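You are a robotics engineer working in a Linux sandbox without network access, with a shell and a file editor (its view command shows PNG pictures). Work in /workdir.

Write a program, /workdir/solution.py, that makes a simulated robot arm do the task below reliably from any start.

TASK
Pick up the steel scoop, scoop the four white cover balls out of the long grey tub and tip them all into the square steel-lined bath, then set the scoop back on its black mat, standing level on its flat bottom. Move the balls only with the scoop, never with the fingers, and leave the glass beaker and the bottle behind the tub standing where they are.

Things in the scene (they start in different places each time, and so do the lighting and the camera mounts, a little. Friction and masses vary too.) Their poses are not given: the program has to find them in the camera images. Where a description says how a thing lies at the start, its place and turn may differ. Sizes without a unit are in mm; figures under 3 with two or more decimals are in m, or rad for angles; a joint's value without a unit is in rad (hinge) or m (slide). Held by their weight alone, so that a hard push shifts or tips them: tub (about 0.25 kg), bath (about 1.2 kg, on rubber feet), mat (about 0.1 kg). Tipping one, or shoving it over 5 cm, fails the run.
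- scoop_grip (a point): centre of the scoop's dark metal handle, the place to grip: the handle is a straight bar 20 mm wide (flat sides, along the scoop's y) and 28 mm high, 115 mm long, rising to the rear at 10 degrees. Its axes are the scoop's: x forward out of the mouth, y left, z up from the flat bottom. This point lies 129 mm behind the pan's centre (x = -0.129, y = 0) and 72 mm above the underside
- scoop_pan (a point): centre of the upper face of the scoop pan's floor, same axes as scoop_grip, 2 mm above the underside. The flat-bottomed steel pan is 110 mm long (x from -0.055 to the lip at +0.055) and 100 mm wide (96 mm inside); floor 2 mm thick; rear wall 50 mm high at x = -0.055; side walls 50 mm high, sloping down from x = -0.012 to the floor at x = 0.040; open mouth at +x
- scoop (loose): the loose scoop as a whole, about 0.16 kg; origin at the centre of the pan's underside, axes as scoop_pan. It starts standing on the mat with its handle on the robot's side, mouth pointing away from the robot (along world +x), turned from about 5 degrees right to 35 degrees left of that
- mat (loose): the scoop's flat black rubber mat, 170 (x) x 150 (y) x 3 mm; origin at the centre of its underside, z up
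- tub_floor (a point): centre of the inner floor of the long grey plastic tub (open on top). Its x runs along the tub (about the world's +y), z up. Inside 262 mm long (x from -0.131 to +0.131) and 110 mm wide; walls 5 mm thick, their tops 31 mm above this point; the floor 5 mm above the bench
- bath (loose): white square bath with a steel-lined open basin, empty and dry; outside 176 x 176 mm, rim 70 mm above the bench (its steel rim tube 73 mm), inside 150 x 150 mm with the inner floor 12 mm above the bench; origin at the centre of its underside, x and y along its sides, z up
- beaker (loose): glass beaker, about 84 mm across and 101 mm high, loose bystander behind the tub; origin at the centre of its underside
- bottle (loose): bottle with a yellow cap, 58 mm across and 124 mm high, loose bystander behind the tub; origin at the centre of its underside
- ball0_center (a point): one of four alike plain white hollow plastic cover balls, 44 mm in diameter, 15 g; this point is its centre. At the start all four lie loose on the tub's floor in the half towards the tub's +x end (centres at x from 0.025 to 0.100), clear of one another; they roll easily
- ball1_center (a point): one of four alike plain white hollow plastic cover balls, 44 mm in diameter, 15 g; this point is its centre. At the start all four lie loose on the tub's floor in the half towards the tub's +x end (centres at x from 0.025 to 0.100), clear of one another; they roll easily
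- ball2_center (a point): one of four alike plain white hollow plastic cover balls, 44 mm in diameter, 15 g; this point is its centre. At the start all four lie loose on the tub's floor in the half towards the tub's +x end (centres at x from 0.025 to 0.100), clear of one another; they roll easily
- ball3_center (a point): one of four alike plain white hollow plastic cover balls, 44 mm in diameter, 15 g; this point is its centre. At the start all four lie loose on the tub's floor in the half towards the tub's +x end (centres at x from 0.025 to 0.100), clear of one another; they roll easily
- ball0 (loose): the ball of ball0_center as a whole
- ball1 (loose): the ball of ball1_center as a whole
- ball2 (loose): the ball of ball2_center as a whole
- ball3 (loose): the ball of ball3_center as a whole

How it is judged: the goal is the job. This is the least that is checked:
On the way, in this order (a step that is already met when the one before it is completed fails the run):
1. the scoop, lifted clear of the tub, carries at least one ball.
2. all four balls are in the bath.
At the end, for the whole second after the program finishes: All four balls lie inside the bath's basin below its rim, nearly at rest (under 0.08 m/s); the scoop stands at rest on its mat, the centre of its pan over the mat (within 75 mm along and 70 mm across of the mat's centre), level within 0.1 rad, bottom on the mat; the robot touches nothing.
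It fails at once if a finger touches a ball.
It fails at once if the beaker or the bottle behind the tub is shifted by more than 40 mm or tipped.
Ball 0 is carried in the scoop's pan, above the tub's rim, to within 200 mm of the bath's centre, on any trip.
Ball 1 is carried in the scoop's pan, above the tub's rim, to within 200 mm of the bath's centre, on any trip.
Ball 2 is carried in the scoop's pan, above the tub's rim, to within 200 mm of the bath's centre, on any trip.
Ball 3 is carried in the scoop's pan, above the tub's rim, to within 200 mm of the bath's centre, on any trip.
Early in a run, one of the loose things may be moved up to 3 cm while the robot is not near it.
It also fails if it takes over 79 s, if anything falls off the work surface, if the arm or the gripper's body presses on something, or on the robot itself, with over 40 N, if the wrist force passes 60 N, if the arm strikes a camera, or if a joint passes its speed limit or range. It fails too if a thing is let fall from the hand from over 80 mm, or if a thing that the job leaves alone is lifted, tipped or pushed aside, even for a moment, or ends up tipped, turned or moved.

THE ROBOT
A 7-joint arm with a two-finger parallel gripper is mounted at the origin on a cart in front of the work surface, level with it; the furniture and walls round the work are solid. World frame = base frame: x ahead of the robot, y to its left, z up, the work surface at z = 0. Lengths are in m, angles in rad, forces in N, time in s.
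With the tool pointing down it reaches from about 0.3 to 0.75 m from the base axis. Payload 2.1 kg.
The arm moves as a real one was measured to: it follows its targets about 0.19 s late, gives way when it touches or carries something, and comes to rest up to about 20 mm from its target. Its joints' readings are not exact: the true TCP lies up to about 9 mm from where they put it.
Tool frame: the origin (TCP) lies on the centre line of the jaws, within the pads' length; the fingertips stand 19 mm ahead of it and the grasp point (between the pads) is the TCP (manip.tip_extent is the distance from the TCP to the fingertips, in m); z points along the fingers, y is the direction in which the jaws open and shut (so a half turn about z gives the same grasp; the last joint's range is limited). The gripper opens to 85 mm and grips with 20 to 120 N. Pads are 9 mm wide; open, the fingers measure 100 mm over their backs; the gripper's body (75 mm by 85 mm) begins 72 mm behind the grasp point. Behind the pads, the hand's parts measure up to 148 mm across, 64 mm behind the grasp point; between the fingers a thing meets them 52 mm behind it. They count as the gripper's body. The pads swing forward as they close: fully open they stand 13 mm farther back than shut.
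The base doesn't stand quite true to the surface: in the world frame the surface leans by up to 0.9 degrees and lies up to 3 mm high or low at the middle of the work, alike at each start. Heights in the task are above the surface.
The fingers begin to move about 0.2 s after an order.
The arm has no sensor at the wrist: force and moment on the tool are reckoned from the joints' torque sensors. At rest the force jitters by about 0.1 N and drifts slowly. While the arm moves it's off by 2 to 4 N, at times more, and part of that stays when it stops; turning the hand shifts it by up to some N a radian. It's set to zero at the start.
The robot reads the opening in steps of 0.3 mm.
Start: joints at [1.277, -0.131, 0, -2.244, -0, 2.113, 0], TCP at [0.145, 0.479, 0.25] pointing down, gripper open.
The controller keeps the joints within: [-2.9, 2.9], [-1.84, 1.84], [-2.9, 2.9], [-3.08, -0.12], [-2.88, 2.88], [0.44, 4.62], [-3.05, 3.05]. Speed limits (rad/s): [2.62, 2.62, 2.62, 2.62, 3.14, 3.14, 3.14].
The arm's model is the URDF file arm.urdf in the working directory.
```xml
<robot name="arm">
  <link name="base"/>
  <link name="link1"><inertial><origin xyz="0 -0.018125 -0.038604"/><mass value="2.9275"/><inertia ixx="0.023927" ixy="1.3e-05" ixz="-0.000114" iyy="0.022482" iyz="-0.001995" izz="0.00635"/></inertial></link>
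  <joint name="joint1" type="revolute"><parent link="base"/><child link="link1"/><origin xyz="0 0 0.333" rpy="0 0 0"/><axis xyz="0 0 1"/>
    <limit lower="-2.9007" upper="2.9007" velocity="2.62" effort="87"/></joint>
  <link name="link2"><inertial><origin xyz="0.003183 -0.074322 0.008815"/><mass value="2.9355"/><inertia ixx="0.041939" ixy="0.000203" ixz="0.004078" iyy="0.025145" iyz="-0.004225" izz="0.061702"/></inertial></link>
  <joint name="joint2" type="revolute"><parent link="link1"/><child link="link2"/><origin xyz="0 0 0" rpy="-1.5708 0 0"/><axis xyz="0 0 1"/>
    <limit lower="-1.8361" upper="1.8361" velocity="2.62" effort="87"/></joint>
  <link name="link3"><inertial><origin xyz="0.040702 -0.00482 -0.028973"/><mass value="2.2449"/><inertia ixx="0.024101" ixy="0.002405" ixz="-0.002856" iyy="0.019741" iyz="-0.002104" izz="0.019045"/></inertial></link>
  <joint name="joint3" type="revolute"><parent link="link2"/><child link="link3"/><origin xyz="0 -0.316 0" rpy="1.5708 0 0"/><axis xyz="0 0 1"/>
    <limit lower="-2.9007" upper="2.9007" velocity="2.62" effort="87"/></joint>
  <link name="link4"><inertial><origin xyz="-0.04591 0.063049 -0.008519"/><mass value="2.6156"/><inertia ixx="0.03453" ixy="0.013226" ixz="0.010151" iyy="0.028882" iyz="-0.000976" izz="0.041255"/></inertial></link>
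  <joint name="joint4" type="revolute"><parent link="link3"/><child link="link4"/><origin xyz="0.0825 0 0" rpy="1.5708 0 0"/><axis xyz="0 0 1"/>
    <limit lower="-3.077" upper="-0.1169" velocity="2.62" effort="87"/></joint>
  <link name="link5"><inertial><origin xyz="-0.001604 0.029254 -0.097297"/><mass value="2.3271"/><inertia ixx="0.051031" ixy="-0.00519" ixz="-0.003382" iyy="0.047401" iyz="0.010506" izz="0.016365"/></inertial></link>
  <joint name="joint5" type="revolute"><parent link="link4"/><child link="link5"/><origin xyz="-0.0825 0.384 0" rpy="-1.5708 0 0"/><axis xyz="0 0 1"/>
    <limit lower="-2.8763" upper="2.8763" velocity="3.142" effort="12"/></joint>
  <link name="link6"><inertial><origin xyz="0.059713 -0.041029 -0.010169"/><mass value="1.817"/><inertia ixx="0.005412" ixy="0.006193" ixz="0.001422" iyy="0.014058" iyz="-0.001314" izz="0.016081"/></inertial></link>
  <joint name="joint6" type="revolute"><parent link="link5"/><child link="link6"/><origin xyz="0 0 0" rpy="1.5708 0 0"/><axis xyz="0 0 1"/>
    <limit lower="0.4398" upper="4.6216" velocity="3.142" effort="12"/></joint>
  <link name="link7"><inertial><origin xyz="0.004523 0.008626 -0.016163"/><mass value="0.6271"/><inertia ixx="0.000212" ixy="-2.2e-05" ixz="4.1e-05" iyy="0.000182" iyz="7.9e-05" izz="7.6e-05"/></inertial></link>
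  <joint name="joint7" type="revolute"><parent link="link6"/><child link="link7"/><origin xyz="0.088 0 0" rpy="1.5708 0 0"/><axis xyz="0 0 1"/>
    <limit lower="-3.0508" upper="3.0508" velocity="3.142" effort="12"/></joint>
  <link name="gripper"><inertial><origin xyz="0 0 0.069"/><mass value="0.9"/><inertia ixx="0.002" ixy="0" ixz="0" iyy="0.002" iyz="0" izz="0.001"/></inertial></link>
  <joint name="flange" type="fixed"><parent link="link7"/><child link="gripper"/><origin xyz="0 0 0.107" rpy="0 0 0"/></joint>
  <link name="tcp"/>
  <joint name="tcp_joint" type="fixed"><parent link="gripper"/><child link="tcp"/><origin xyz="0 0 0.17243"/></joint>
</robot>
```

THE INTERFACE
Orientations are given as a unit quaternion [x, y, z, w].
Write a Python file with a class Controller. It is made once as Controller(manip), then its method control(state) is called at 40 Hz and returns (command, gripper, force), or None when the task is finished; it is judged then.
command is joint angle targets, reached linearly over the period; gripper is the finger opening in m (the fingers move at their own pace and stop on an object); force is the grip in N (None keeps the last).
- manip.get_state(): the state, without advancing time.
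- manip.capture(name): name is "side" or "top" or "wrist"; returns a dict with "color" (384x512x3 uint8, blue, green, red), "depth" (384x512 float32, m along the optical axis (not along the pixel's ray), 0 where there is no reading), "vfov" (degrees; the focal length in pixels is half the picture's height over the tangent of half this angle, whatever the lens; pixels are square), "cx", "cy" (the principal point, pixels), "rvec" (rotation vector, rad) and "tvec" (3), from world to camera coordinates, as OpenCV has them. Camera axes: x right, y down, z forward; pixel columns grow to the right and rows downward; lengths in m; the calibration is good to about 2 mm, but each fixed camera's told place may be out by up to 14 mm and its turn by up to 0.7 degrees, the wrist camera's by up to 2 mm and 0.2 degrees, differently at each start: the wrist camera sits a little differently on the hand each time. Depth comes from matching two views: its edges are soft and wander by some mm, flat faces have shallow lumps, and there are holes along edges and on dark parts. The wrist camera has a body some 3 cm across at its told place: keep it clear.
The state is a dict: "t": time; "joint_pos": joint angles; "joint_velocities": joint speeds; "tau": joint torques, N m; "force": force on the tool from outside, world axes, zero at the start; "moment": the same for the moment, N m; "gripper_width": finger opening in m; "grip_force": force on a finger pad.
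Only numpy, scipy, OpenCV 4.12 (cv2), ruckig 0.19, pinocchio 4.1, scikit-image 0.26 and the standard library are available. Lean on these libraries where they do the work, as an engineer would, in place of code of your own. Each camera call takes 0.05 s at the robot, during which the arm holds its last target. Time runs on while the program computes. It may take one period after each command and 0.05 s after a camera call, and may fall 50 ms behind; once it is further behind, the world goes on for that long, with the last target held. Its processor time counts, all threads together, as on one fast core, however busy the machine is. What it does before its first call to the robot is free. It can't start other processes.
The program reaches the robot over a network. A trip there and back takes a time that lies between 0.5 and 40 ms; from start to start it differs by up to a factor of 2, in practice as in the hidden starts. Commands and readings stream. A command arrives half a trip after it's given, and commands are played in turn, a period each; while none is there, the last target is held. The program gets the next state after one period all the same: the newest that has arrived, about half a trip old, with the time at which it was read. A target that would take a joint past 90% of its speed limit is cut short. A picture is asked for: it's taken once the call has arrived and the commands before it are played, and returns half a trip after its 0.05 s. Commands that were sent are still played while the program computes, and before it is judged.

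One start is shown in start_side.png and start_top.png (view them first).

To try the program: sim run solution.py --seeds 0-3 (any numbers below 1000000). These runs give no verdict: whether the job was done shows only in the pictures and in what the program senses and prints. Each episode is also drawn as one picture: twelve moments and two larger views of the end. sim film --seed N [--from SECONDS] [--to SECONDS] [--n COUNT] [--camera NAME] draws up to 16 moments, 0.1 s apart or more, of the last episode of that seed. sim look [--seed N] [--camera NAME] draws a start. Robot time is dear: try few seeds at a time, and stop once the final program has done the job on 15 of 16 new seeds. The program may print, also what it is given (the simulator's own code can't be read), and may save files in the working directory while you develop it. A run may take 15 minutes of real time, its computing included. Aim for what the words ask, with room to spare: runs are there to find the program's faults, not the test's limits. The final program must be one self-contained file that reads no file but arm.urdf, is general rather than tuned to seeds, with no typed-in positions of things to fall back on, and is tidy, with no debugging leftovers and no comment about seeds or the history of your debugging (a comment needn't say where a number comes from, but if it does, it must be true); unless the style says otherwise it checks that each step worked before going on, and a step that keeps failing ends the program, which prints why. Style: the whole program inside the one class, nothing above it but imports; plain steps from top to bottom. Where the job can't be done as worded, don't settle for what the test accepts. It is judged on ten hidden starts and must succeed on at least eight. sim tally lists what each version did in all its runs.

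View /workdir/start_side.png

View /workdir/start_top.png

```bash
cd /workdir; ls -la; sim --help; sim run --help; sim look --help; sim film --help; nproc; python -V
```

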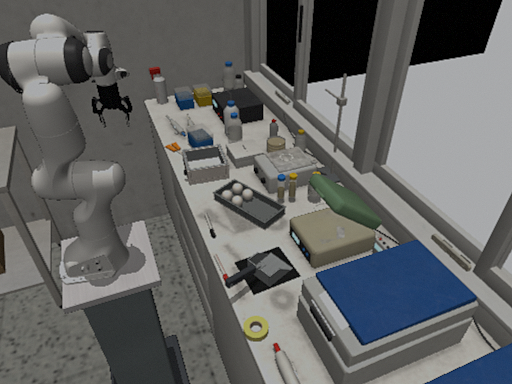

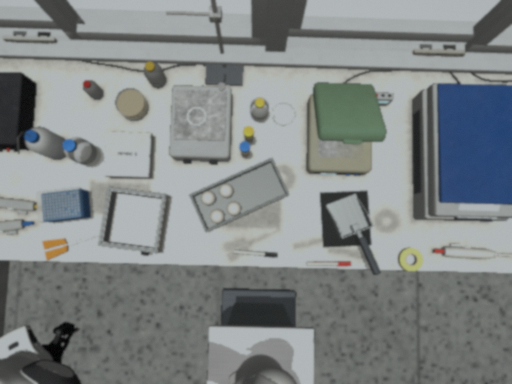

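```text
total 556
drwxr-xr-x  3 agent agent   4096 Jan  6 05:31 .
drwxr-xr-x 23 root  root    4096 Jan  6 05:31 ..
-rw-r--r--  1 agent agent   3549 Jan  1  1970 arm.urdf
drwxr-xr-x  2 agent agent   4096 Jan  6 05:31 pics
-rw-r--r--  1 agent agent 311235 Jan  1  1970 start_side.png
-rw-r--r--  1 agent agent 240455 Jan  1  1970 start_top.png
usage: sim [-h] {run,look,film,tally} ...

positional arguments:
  {run,look,film,tally}

options:
  -h, --help            show this help message and exit
usage: sim run [-h] [--seeds SEEDS] [--film] program

positional arguments:
  program

options:
  -h, --help     show this help message and exit
  --seeds SEEDS
  --film
usage: sim look [-h] [--seed SEED] [--camera CAMERA]

options:
  -h, --help       show this help message and exit
  --seed SEED
  --camera CAMERA
usage: sim film [-h] [--seed SEED] [--from START] [--to STOP] [--n N]
                [--camera CAMERA]

options:
  -h, --help       show this help message and exit
  --seed SEED
  --from START
  --to STOP
  --n N
  --camera CAMERA
4
Python 3.13.15
```

```bash
cd /workdir; cat arm.urdf | head -5; for s in 1 2 3; do sim look --seed $s; done; sim look --seed 1 --camera wrist; ls pics; python -c "import matplotlib" ; pip list 2>/dev/null
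```

```text
<robot name="arm">
  <link name="base"/>
  <link name="link1"><inertial><origin xyz="0 -0.018125 -0.038604"/><mass value="2.9275"/><inertia ixx="0.023927" ixy="1.3e-05" ixz="-0.000114" iyy="0.022482" iyz="-0.001995" izz="0.00635"/></inertial></link>
  <joint name="joint1" type="revolute"><parent link="base"/><child link="link1"/><origin xyz="0 0 0.333" rpy="0 0 0"/><axis xyz="0 0 1"/>
    <limit lower="-2.9007" upper="2.9007" velocity="2.62" effort="87"/></joint>
picture: /workdir/pics/look_1.png
picture: /workdir/pics/look_2.png
picture: /workdir/pics/look_3.png
picture: /workdir/pics/look_4.png
look_1.png
look_2.png
look_3.png
look_4.png
Traceback (most recent call last):
  File "<string>", line 1, in <module>
    import matplotlib
ModuleNotFoundError: No module named 'matplotlib'
```

View /workdir/pics/look_1.png

View /workdir/pics/look_2.png

View /workdir/pics/look_3.png

View /workdir/pics/look_4.png

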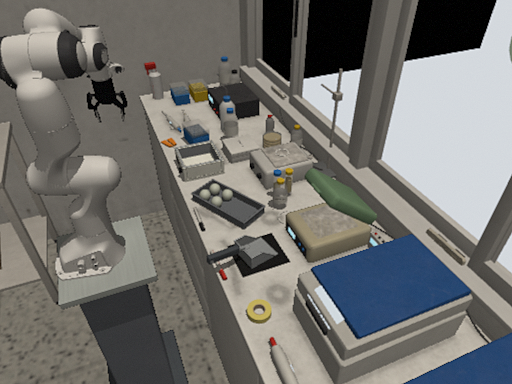

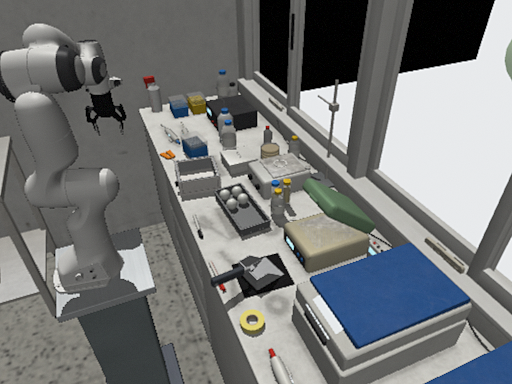

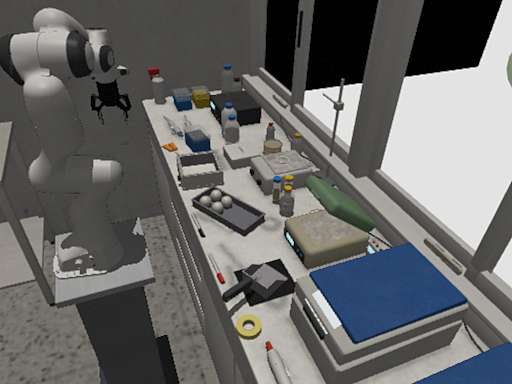

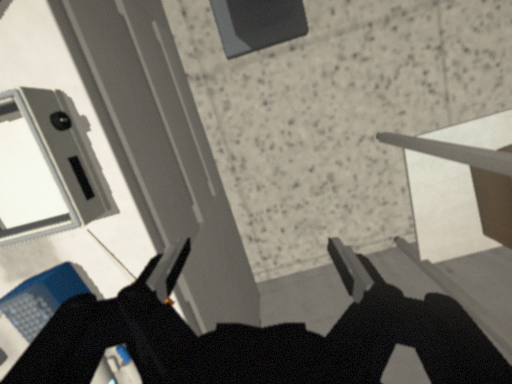

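```bash
cd /workdir; mkdir -p dev data; cat > dev/grab.py <<'E'
import pickle, time, glob
class Controller:
    def __init__(s, manip): s.m=manip
    def control(s, st):
        d={n:s.m.capture(n) for n in ('top','side','wrist')}
        d['top2']=s.m.capture('top')
        d['st']=st
        print(s.m.tip_extent, [a for a in dir(s.m) if not a.startswith('_')], st)
        n=len(glob.glob('/workdir/data/g*.pkl'))
        pickle.dump(d,open(f'/workdir/data/g{n}.pkl','wb'))
        print(n)
        return None
E
sim run dev/grab.py --seeds 0-7; ls data
```

```text
seed 0: ran (1.62 s)
  peaks (forces smoothed over 0.04 s; joint_speed as a share of its limit): {'wrist_N': 0.04, 'joint_speed': 0.0}
  printed:
    0.019 ['PlanningError', 'capture', 'get_state', 'tip_extent'] {'t': 0.0, 'joint_pos': array([ 1.27699599e+00, -1.28681489e-01,  8.08063092e-06, -2.24332763e+00,
           -1.25816762e-08,  2.11273740e+00,  8.03196781e-06]), 'joint_velocities': array([-0.00373999, -0.00142271, -0.0031478 , -0.00018759,  0.00180613,
            0.00550881,  0.0007933 ]), 'tau': array([ -0.07192806, -26.59155945,  -0.2002696 ,  23.33098492,
             0.68702692,   2.42556907,  -0.06351569]), 'force': array([0., 0., 0.]), 'moment': array([-0.00303771, -0.0019649 , -0.00456919]), 'grip_force': 0.0, 'gripper_width': 0.085424}
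    3
seed 1: ran (1.65 s)
  peaks (forces smoothed over 0.04 s; joint_speed as a share of its limit): {'wrist_N': 0.04, 'joint_speed': 0.0}
  printed:
    0.019 ['PlanningError', 'capture', 'get_state', 'tip_extent'] {'t': 0.0, 'joint_pos': array([ 1.27700110e+00, -1.28676805e-01,  9.53168373e-07, -2.24333271e+00,
            1.43115608e-06,  2.11275092e+00, -2.06989855e-06]), 'joint_velocities': array([-3.19835726e-03, -4.71608613e-05,  3.91883099e-03,  3.01667719e-03,
            2.27106637e-03,  2.69732417e-03,  1.85445053e-03]), 'tau': array([ -0.07118117, -26.58600184,  -0.19759785,  23.33760064,
             0.69197757,   2.42770358,  -0.06360271]), 'force': array([0., 0., 0.]), 'moment': array([ 0.00450893, -0.01031621,  0.00305216]), 'grip_force': 0.0, 'gripper_width': 0.085424}
    2
seed 2: ran (1.63 s)
  peaks (forces smoothed over 0.04 s; joint_speed as a share of its limit): {'wrist_N': 0.04, 'joint_speed': 0.0}
  printed:
    0.019 ['PlanningError', 'capture', 'get_state', 'tip_extent'] {'t': 0.0, 'joint_pos': array([ 1.27700798e+00, -1.28676630e-01,  4.24022713e-06, -2.24332810e+00,
           -4.12927000e-06,  2.11275502e+00,  1.33614276e-06]), 'joint_velocities': array([ 0.00227286,  0.00143066,  0.00213942, -0.00288787,  0.00181383,
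            0.00080741,  0.00070951]), 'tau': array([ -0.07202832, -26.59110309,  -0.20590415,  23.3309243 ,
             0.68854949,   2.42594626,  -0.06952713]), 'force': array([0., 0., 0.]), 'moment': array([ 0.00113556,  0.00592428, -0.00322658]), 'grip_force': 0.0, 'gripper_width': 0.085424}
    0
seed 3: ran (1.58 s)
  peaks (forces smoothed over 0.04 s; joint_speed as a share of its limit): {'wrist_N': 0.04, 'joint_speed': 0.0}
  printed:
    0.019 ['PlanningError', 'capture', 'get_state', 'tip_extent'] {'t': 0.0, 'joint_pos': array([ 1.27700303e+00, -1.28677550e-01, -8.64407913e-07, -2.24332868e+00,
            8.30974852e-06,  2.11274823e+00,  2.94772292e-06]), 'joint_velocities': array([ 3.39463307e-04,  2.16167592e-03, -8.11222566e-04, -2.02547755e-03,
            1.93484381e-05, -2.36783648e-03,  2.26487197e-04]), 'tau': array([ -0.0663859 , -26.5887298 ,  -0.20300258,  23.3258488 ,
             0.688405  ,   2.42917203,  -0.06244281]), 'force': array([0., 0., 0.]), 'moment': array([-0.00300089, -0.00417177, -0.00637937]), 'grip_force': 0.0, 'gripper_width': 0.085424}
    1
seed 4: ran (1.66 s)
  peaks (forces smoothed over 0.04 s; joint_speed as a share of its limit): {'wrist_N': 0.04, 'joint_speed': 0.0}
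  printed:
    0.019 ['PlanningError', 'capture', 'get_state', 'tip_extent'] {'t': 0.0, 'joint_pos': array([ 1.27700231e+00, -1.28676590e-01,  2.79702484e-06, -2.24332459e+00,
            2.49726638e-06,  2.11274788e+00, -8.14299873e-06]), 'joint_velocities': array([-0.00110697, -0.00153353, -0.00178071,  0.00068596,  0.00143992,
           -0.00085613,  0.00021688]), 'tau': array([ -0.07003388, -26.5956009 ,  -0.20503351,  23.3319435 ,
             0.68587677,   2.43326274,  -0.07087346]), 'force': array([0., 0., 0.]), 'moment': array([ 0.01184915, -0.00851055,  0.01272463]), 'grip_force': 0.0, 'gripper_width': 0.085424}
    5
seed 5: ran (1.62 s)
  peaks (forces smoothed over 0.04 s; joint_speed as a share of its limit): {'wrist_N': 0.04, 'joint_speed': 0.0}
  printed:
    0.019 ['PlanningError', 'capture', 'get_state', 'tip_extent'] {'t': 0.0, 'joint_pos': array([ 1.27700341e+00, -1.28682009e-01,  1.46810682e-06, -2.24333648e+00,
            3.46814389e-06,  2.11274146e+00, -9.69094559e-06]), 'joint_velocities': array([-0.00185278, -0.003172  ,  0.00104606, -0.00024533,  0.00165199,
           -0.00478568, -0.00193061]), 'tau': array([ -0.06771581, -26.59695075,  -0.19993987,  23.32329066,
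             0.68487389,   2.42456603,  -0.06124771]), 'force': array([0., 0., 0.]), 'moment': array([-0.00100139,  0.0026804 ,  0.00429671]), 'grip_force': 0.0, 'gripper_width': 0.085424}
    4
seed 6: ran (1.62 s)
  peaks (forces smoothed over 0.04 s; joint_speed as a share of its limit): {'wrist_N': 0.04, 'joint_speed': 0.0}
  printed:
    0.019 ['PlanningError', 'capture', 'get_state', 'tip_extent'] {'t': 0.0, 'joint_pos': array([ 1.27699554e+00, -1.28682849e-01,  1.28350778e-06, -2.24333088e+00,
           -5.82774597e-06,  2.11275414e+00, -8.48209141e-07]), 'joint_velocities': array([ 0.00020812, -0.00182349, -0.00126225,  0.00095993,  0.00077322,
           -0.00108242,  0.00056765]), 'tau': array([ -0.06532075, -26.58628983,  -0.20003242,  23.33198191,
             0.68241812,   2.42879501,  -0.06748293]), 'force': array([0., 0., 0.]), 'moment': array([0.00521296, 0.00189705, 0.0024178 ]), 'grip_force': 0.0, 'gripper_width': 0.085424}
    6
seed 7: ran (1.64 s)
  peaks (forces smoothed over 0.04 s; joint_speed as a share of its limit): {'wrist_N': 0.04, 'joint_speed': 0.0}
  printed:
    0.019 ['PlanningError', 'capture', 'get_state', 'tip_extent'] {'t': 0.0, 'joint_pos': array([ 1.27699741e+00, -1.28676416e-01,  1.94551566e-07, -2.24333844e+00,
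            2.53846622e-06,  2.11274311e+00, -1.11685251e-06]), 'joint_velocities': array([ 0.00013161,  0.0004364 ,  0.0029593 , -0.00231033,  0.00138425,
            0.00133489, -0.00117015]), 'tau': array([ -0.06052439, -26.59495678,  -0.20927559,  23.33712489,
             0.68546815,   2.41959407,  -0.06310722]), 'force': array([0., 0., 0.]), 'moment': array([-0.00636332,  0.00426142,  0.01154446]), 'grip_force': 0.0, 'gripper_width': 0.085424}
    7
8 run
g0.pkl
g1.pkl
g2.pkl
g3.pkl
g4.pkl
g5.pkl
g6.pkl
g7.pkl
```

```bash
cd /workdir; cat > dev/u.py <<'E'
import pickle, numpy as np, cv2, pinocchio as pin
np.set_printoptions(precision=4,suppress=True,linewidth=160)
def cam(c):
    R=cv2.Rodrigues(np.array(c['rvec'],float))[0]; t=np.array(c['tvec']).ravel()
    f=192/np.tan(np.radians(c['vfov'])/2)
    return R,t,f
def cloud(c):
    R,t,f=cam(c); v,u=np.mgrid[:384,:512]; d=c['depth']
    P=np.stack([(u-c['cx'])/f*d,(v-c['cy'])/f*d,d],-1)
    W=(P-t)@R; W[d==0]=np.nan
    return W
def ortho(c,z=0.0,res=0.002,x=(0.25,0.85),y=(-0.55,0.6),img=None):
    R,t,f=cam(c)
    X,Y=np.meshgrid(np.arange(x[1],x[0],-res),np.arange(y[1],y[0],-res),indexing='ij')
    P=np.stack([X,Y,np.full_like(X,z)],-1)@R.T+t
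    return cv2.remap(c['color'] if img is None else img,(P[...,0]/P[...,2]*f+c['cx']).astype('f4'),(P[...,1]/P[...,2]*f+c['cy']).astype('f4'),cv2.INTER_LINEAR)
def hcol(z,lo=-0.01,hi=0.11):
    im=cv2.applyColorMap(np.clip((np.nan_to_num(z)-lo)/(hi-lo)*255,0,255).astype('u1'),cv2.COLORMAP_TURBO); im[np.isnan(z)]=0
    return im
model=pin.buildModelFromUrdf('/workdir/arm.urdf'); data=model.createData()
def fk(q):
    pin.framesForwardKinematics(model,data,np.array(q)); return data.oMf[model.getFrameId('tcp')].homogeneous.copy()
E
cat > dev/v1.py <<'E'
from u import *
rows=[]
for i in range(8):
    d=pickle.load(open(f'../data/g{i}.pkl','rb'))
    for n in ('top','side','wrist'):
        R,t,f=cam(d[n])
        if i<2 or n=='wrist': print(n,-R.T@t,f,d[n]['cx'],d[n]['cy'])
    T=fk(d['st']['joint_pos']); R,t,f=cam(d['wrist'])
    if i<2: print(T); print('cam in tcp',T[:3,:3].T@(-R.T@t-T[:3,3]),'\n',T[:3,:3].T@R.T)
    c=d['top']; W=cloud(c)
    rows.append(np.hstack([ortho(c),ortho(c,img=hcol(W[...,2]))]))
cv2.imwrite('../pics/a.png',np.vstack(rows[:4]));cv2.imwrite('../pics/b.png',np.vstack(rows[4:]))
E
cd dev; python v1.py
```

View /workdir/pics/a.png

View /workdir/pics/b.png

```text
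top [0.4312 0.0183 1.4099] 447.60399714575453 261.33012114231974 188.5905951769061
side [ 0.1456 -1.0583  0.9893] 395.040425126646 254.03146669394388 201.14826551220855
wrist [0.1244 0.3994 0.4009] 280.51124366001216 256.4389887793215 188.82745683913626
[[ 0.2896  0.9572 -0.0006  0.1448]
 [ 0.9572 -0.2896 -0.0018  0.4786]
 [-0.0019 -0.     -1.      0.2493]
 [ 0.      0.      0.      1.    ]]
cam in tcp [-0.082   0.0035 -0.1515] 
 [[ 0.0009  0.9575  0.2884]
 [-1.      0.001   0.0001]
 [-0.0002 -0.2884  0.9575]]
top [0.4455 0.0183 1.4031] 447.60399714575453 261.33012114231974 188.5905951769061
side [ 0.1199 -1.0572  0.9875] 395.040425126646 254.03146669394388 201.14826551220855
wrist [0.1244 0.3994 0.4009] 280.51124366001216 256.4389887793215 188.82745683913626
[[ 0.2896  0.9572 -0.0006  0.1448]
 [ 0.9571 -0.2896 -0.0018  0.4786]
 [-0.0019 -0.     -1.      0.2493]
 [ 0.      0.      0.      1.    ]]
cam in tcp [-0.082   0.0034 -0.1515] 
 [[ 0.0009  0.9575  0.2885]
 [-1.      0.0009  0.0001]
 [-0.0002 -0.2885  0.9575]]
wrist [0.1244 0.3994 0.4009] 280.51124366001216 256.4389887793215 188.82745683913626
wrist [0.1244 0.3994 0.4009] 280.51124366001216 256.4389887793215 188.82745683913626
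wrist [0.1244 0.3994 0.4009] 280.51124366001216 256.4389887793215 188.82745683913626
wrist [0.1244 0.3993 0.4009] 280.51124366001216 256.4389887793215 188.82745683913626
wrist [0.1244 0.3994 0.4009] 280.51124366001216 256.4389887793215 188.82745683913626
wrist [0.1244 0.3993 0.4009] 280.51124366001216 256.4389887793215 188.82745683913626
```

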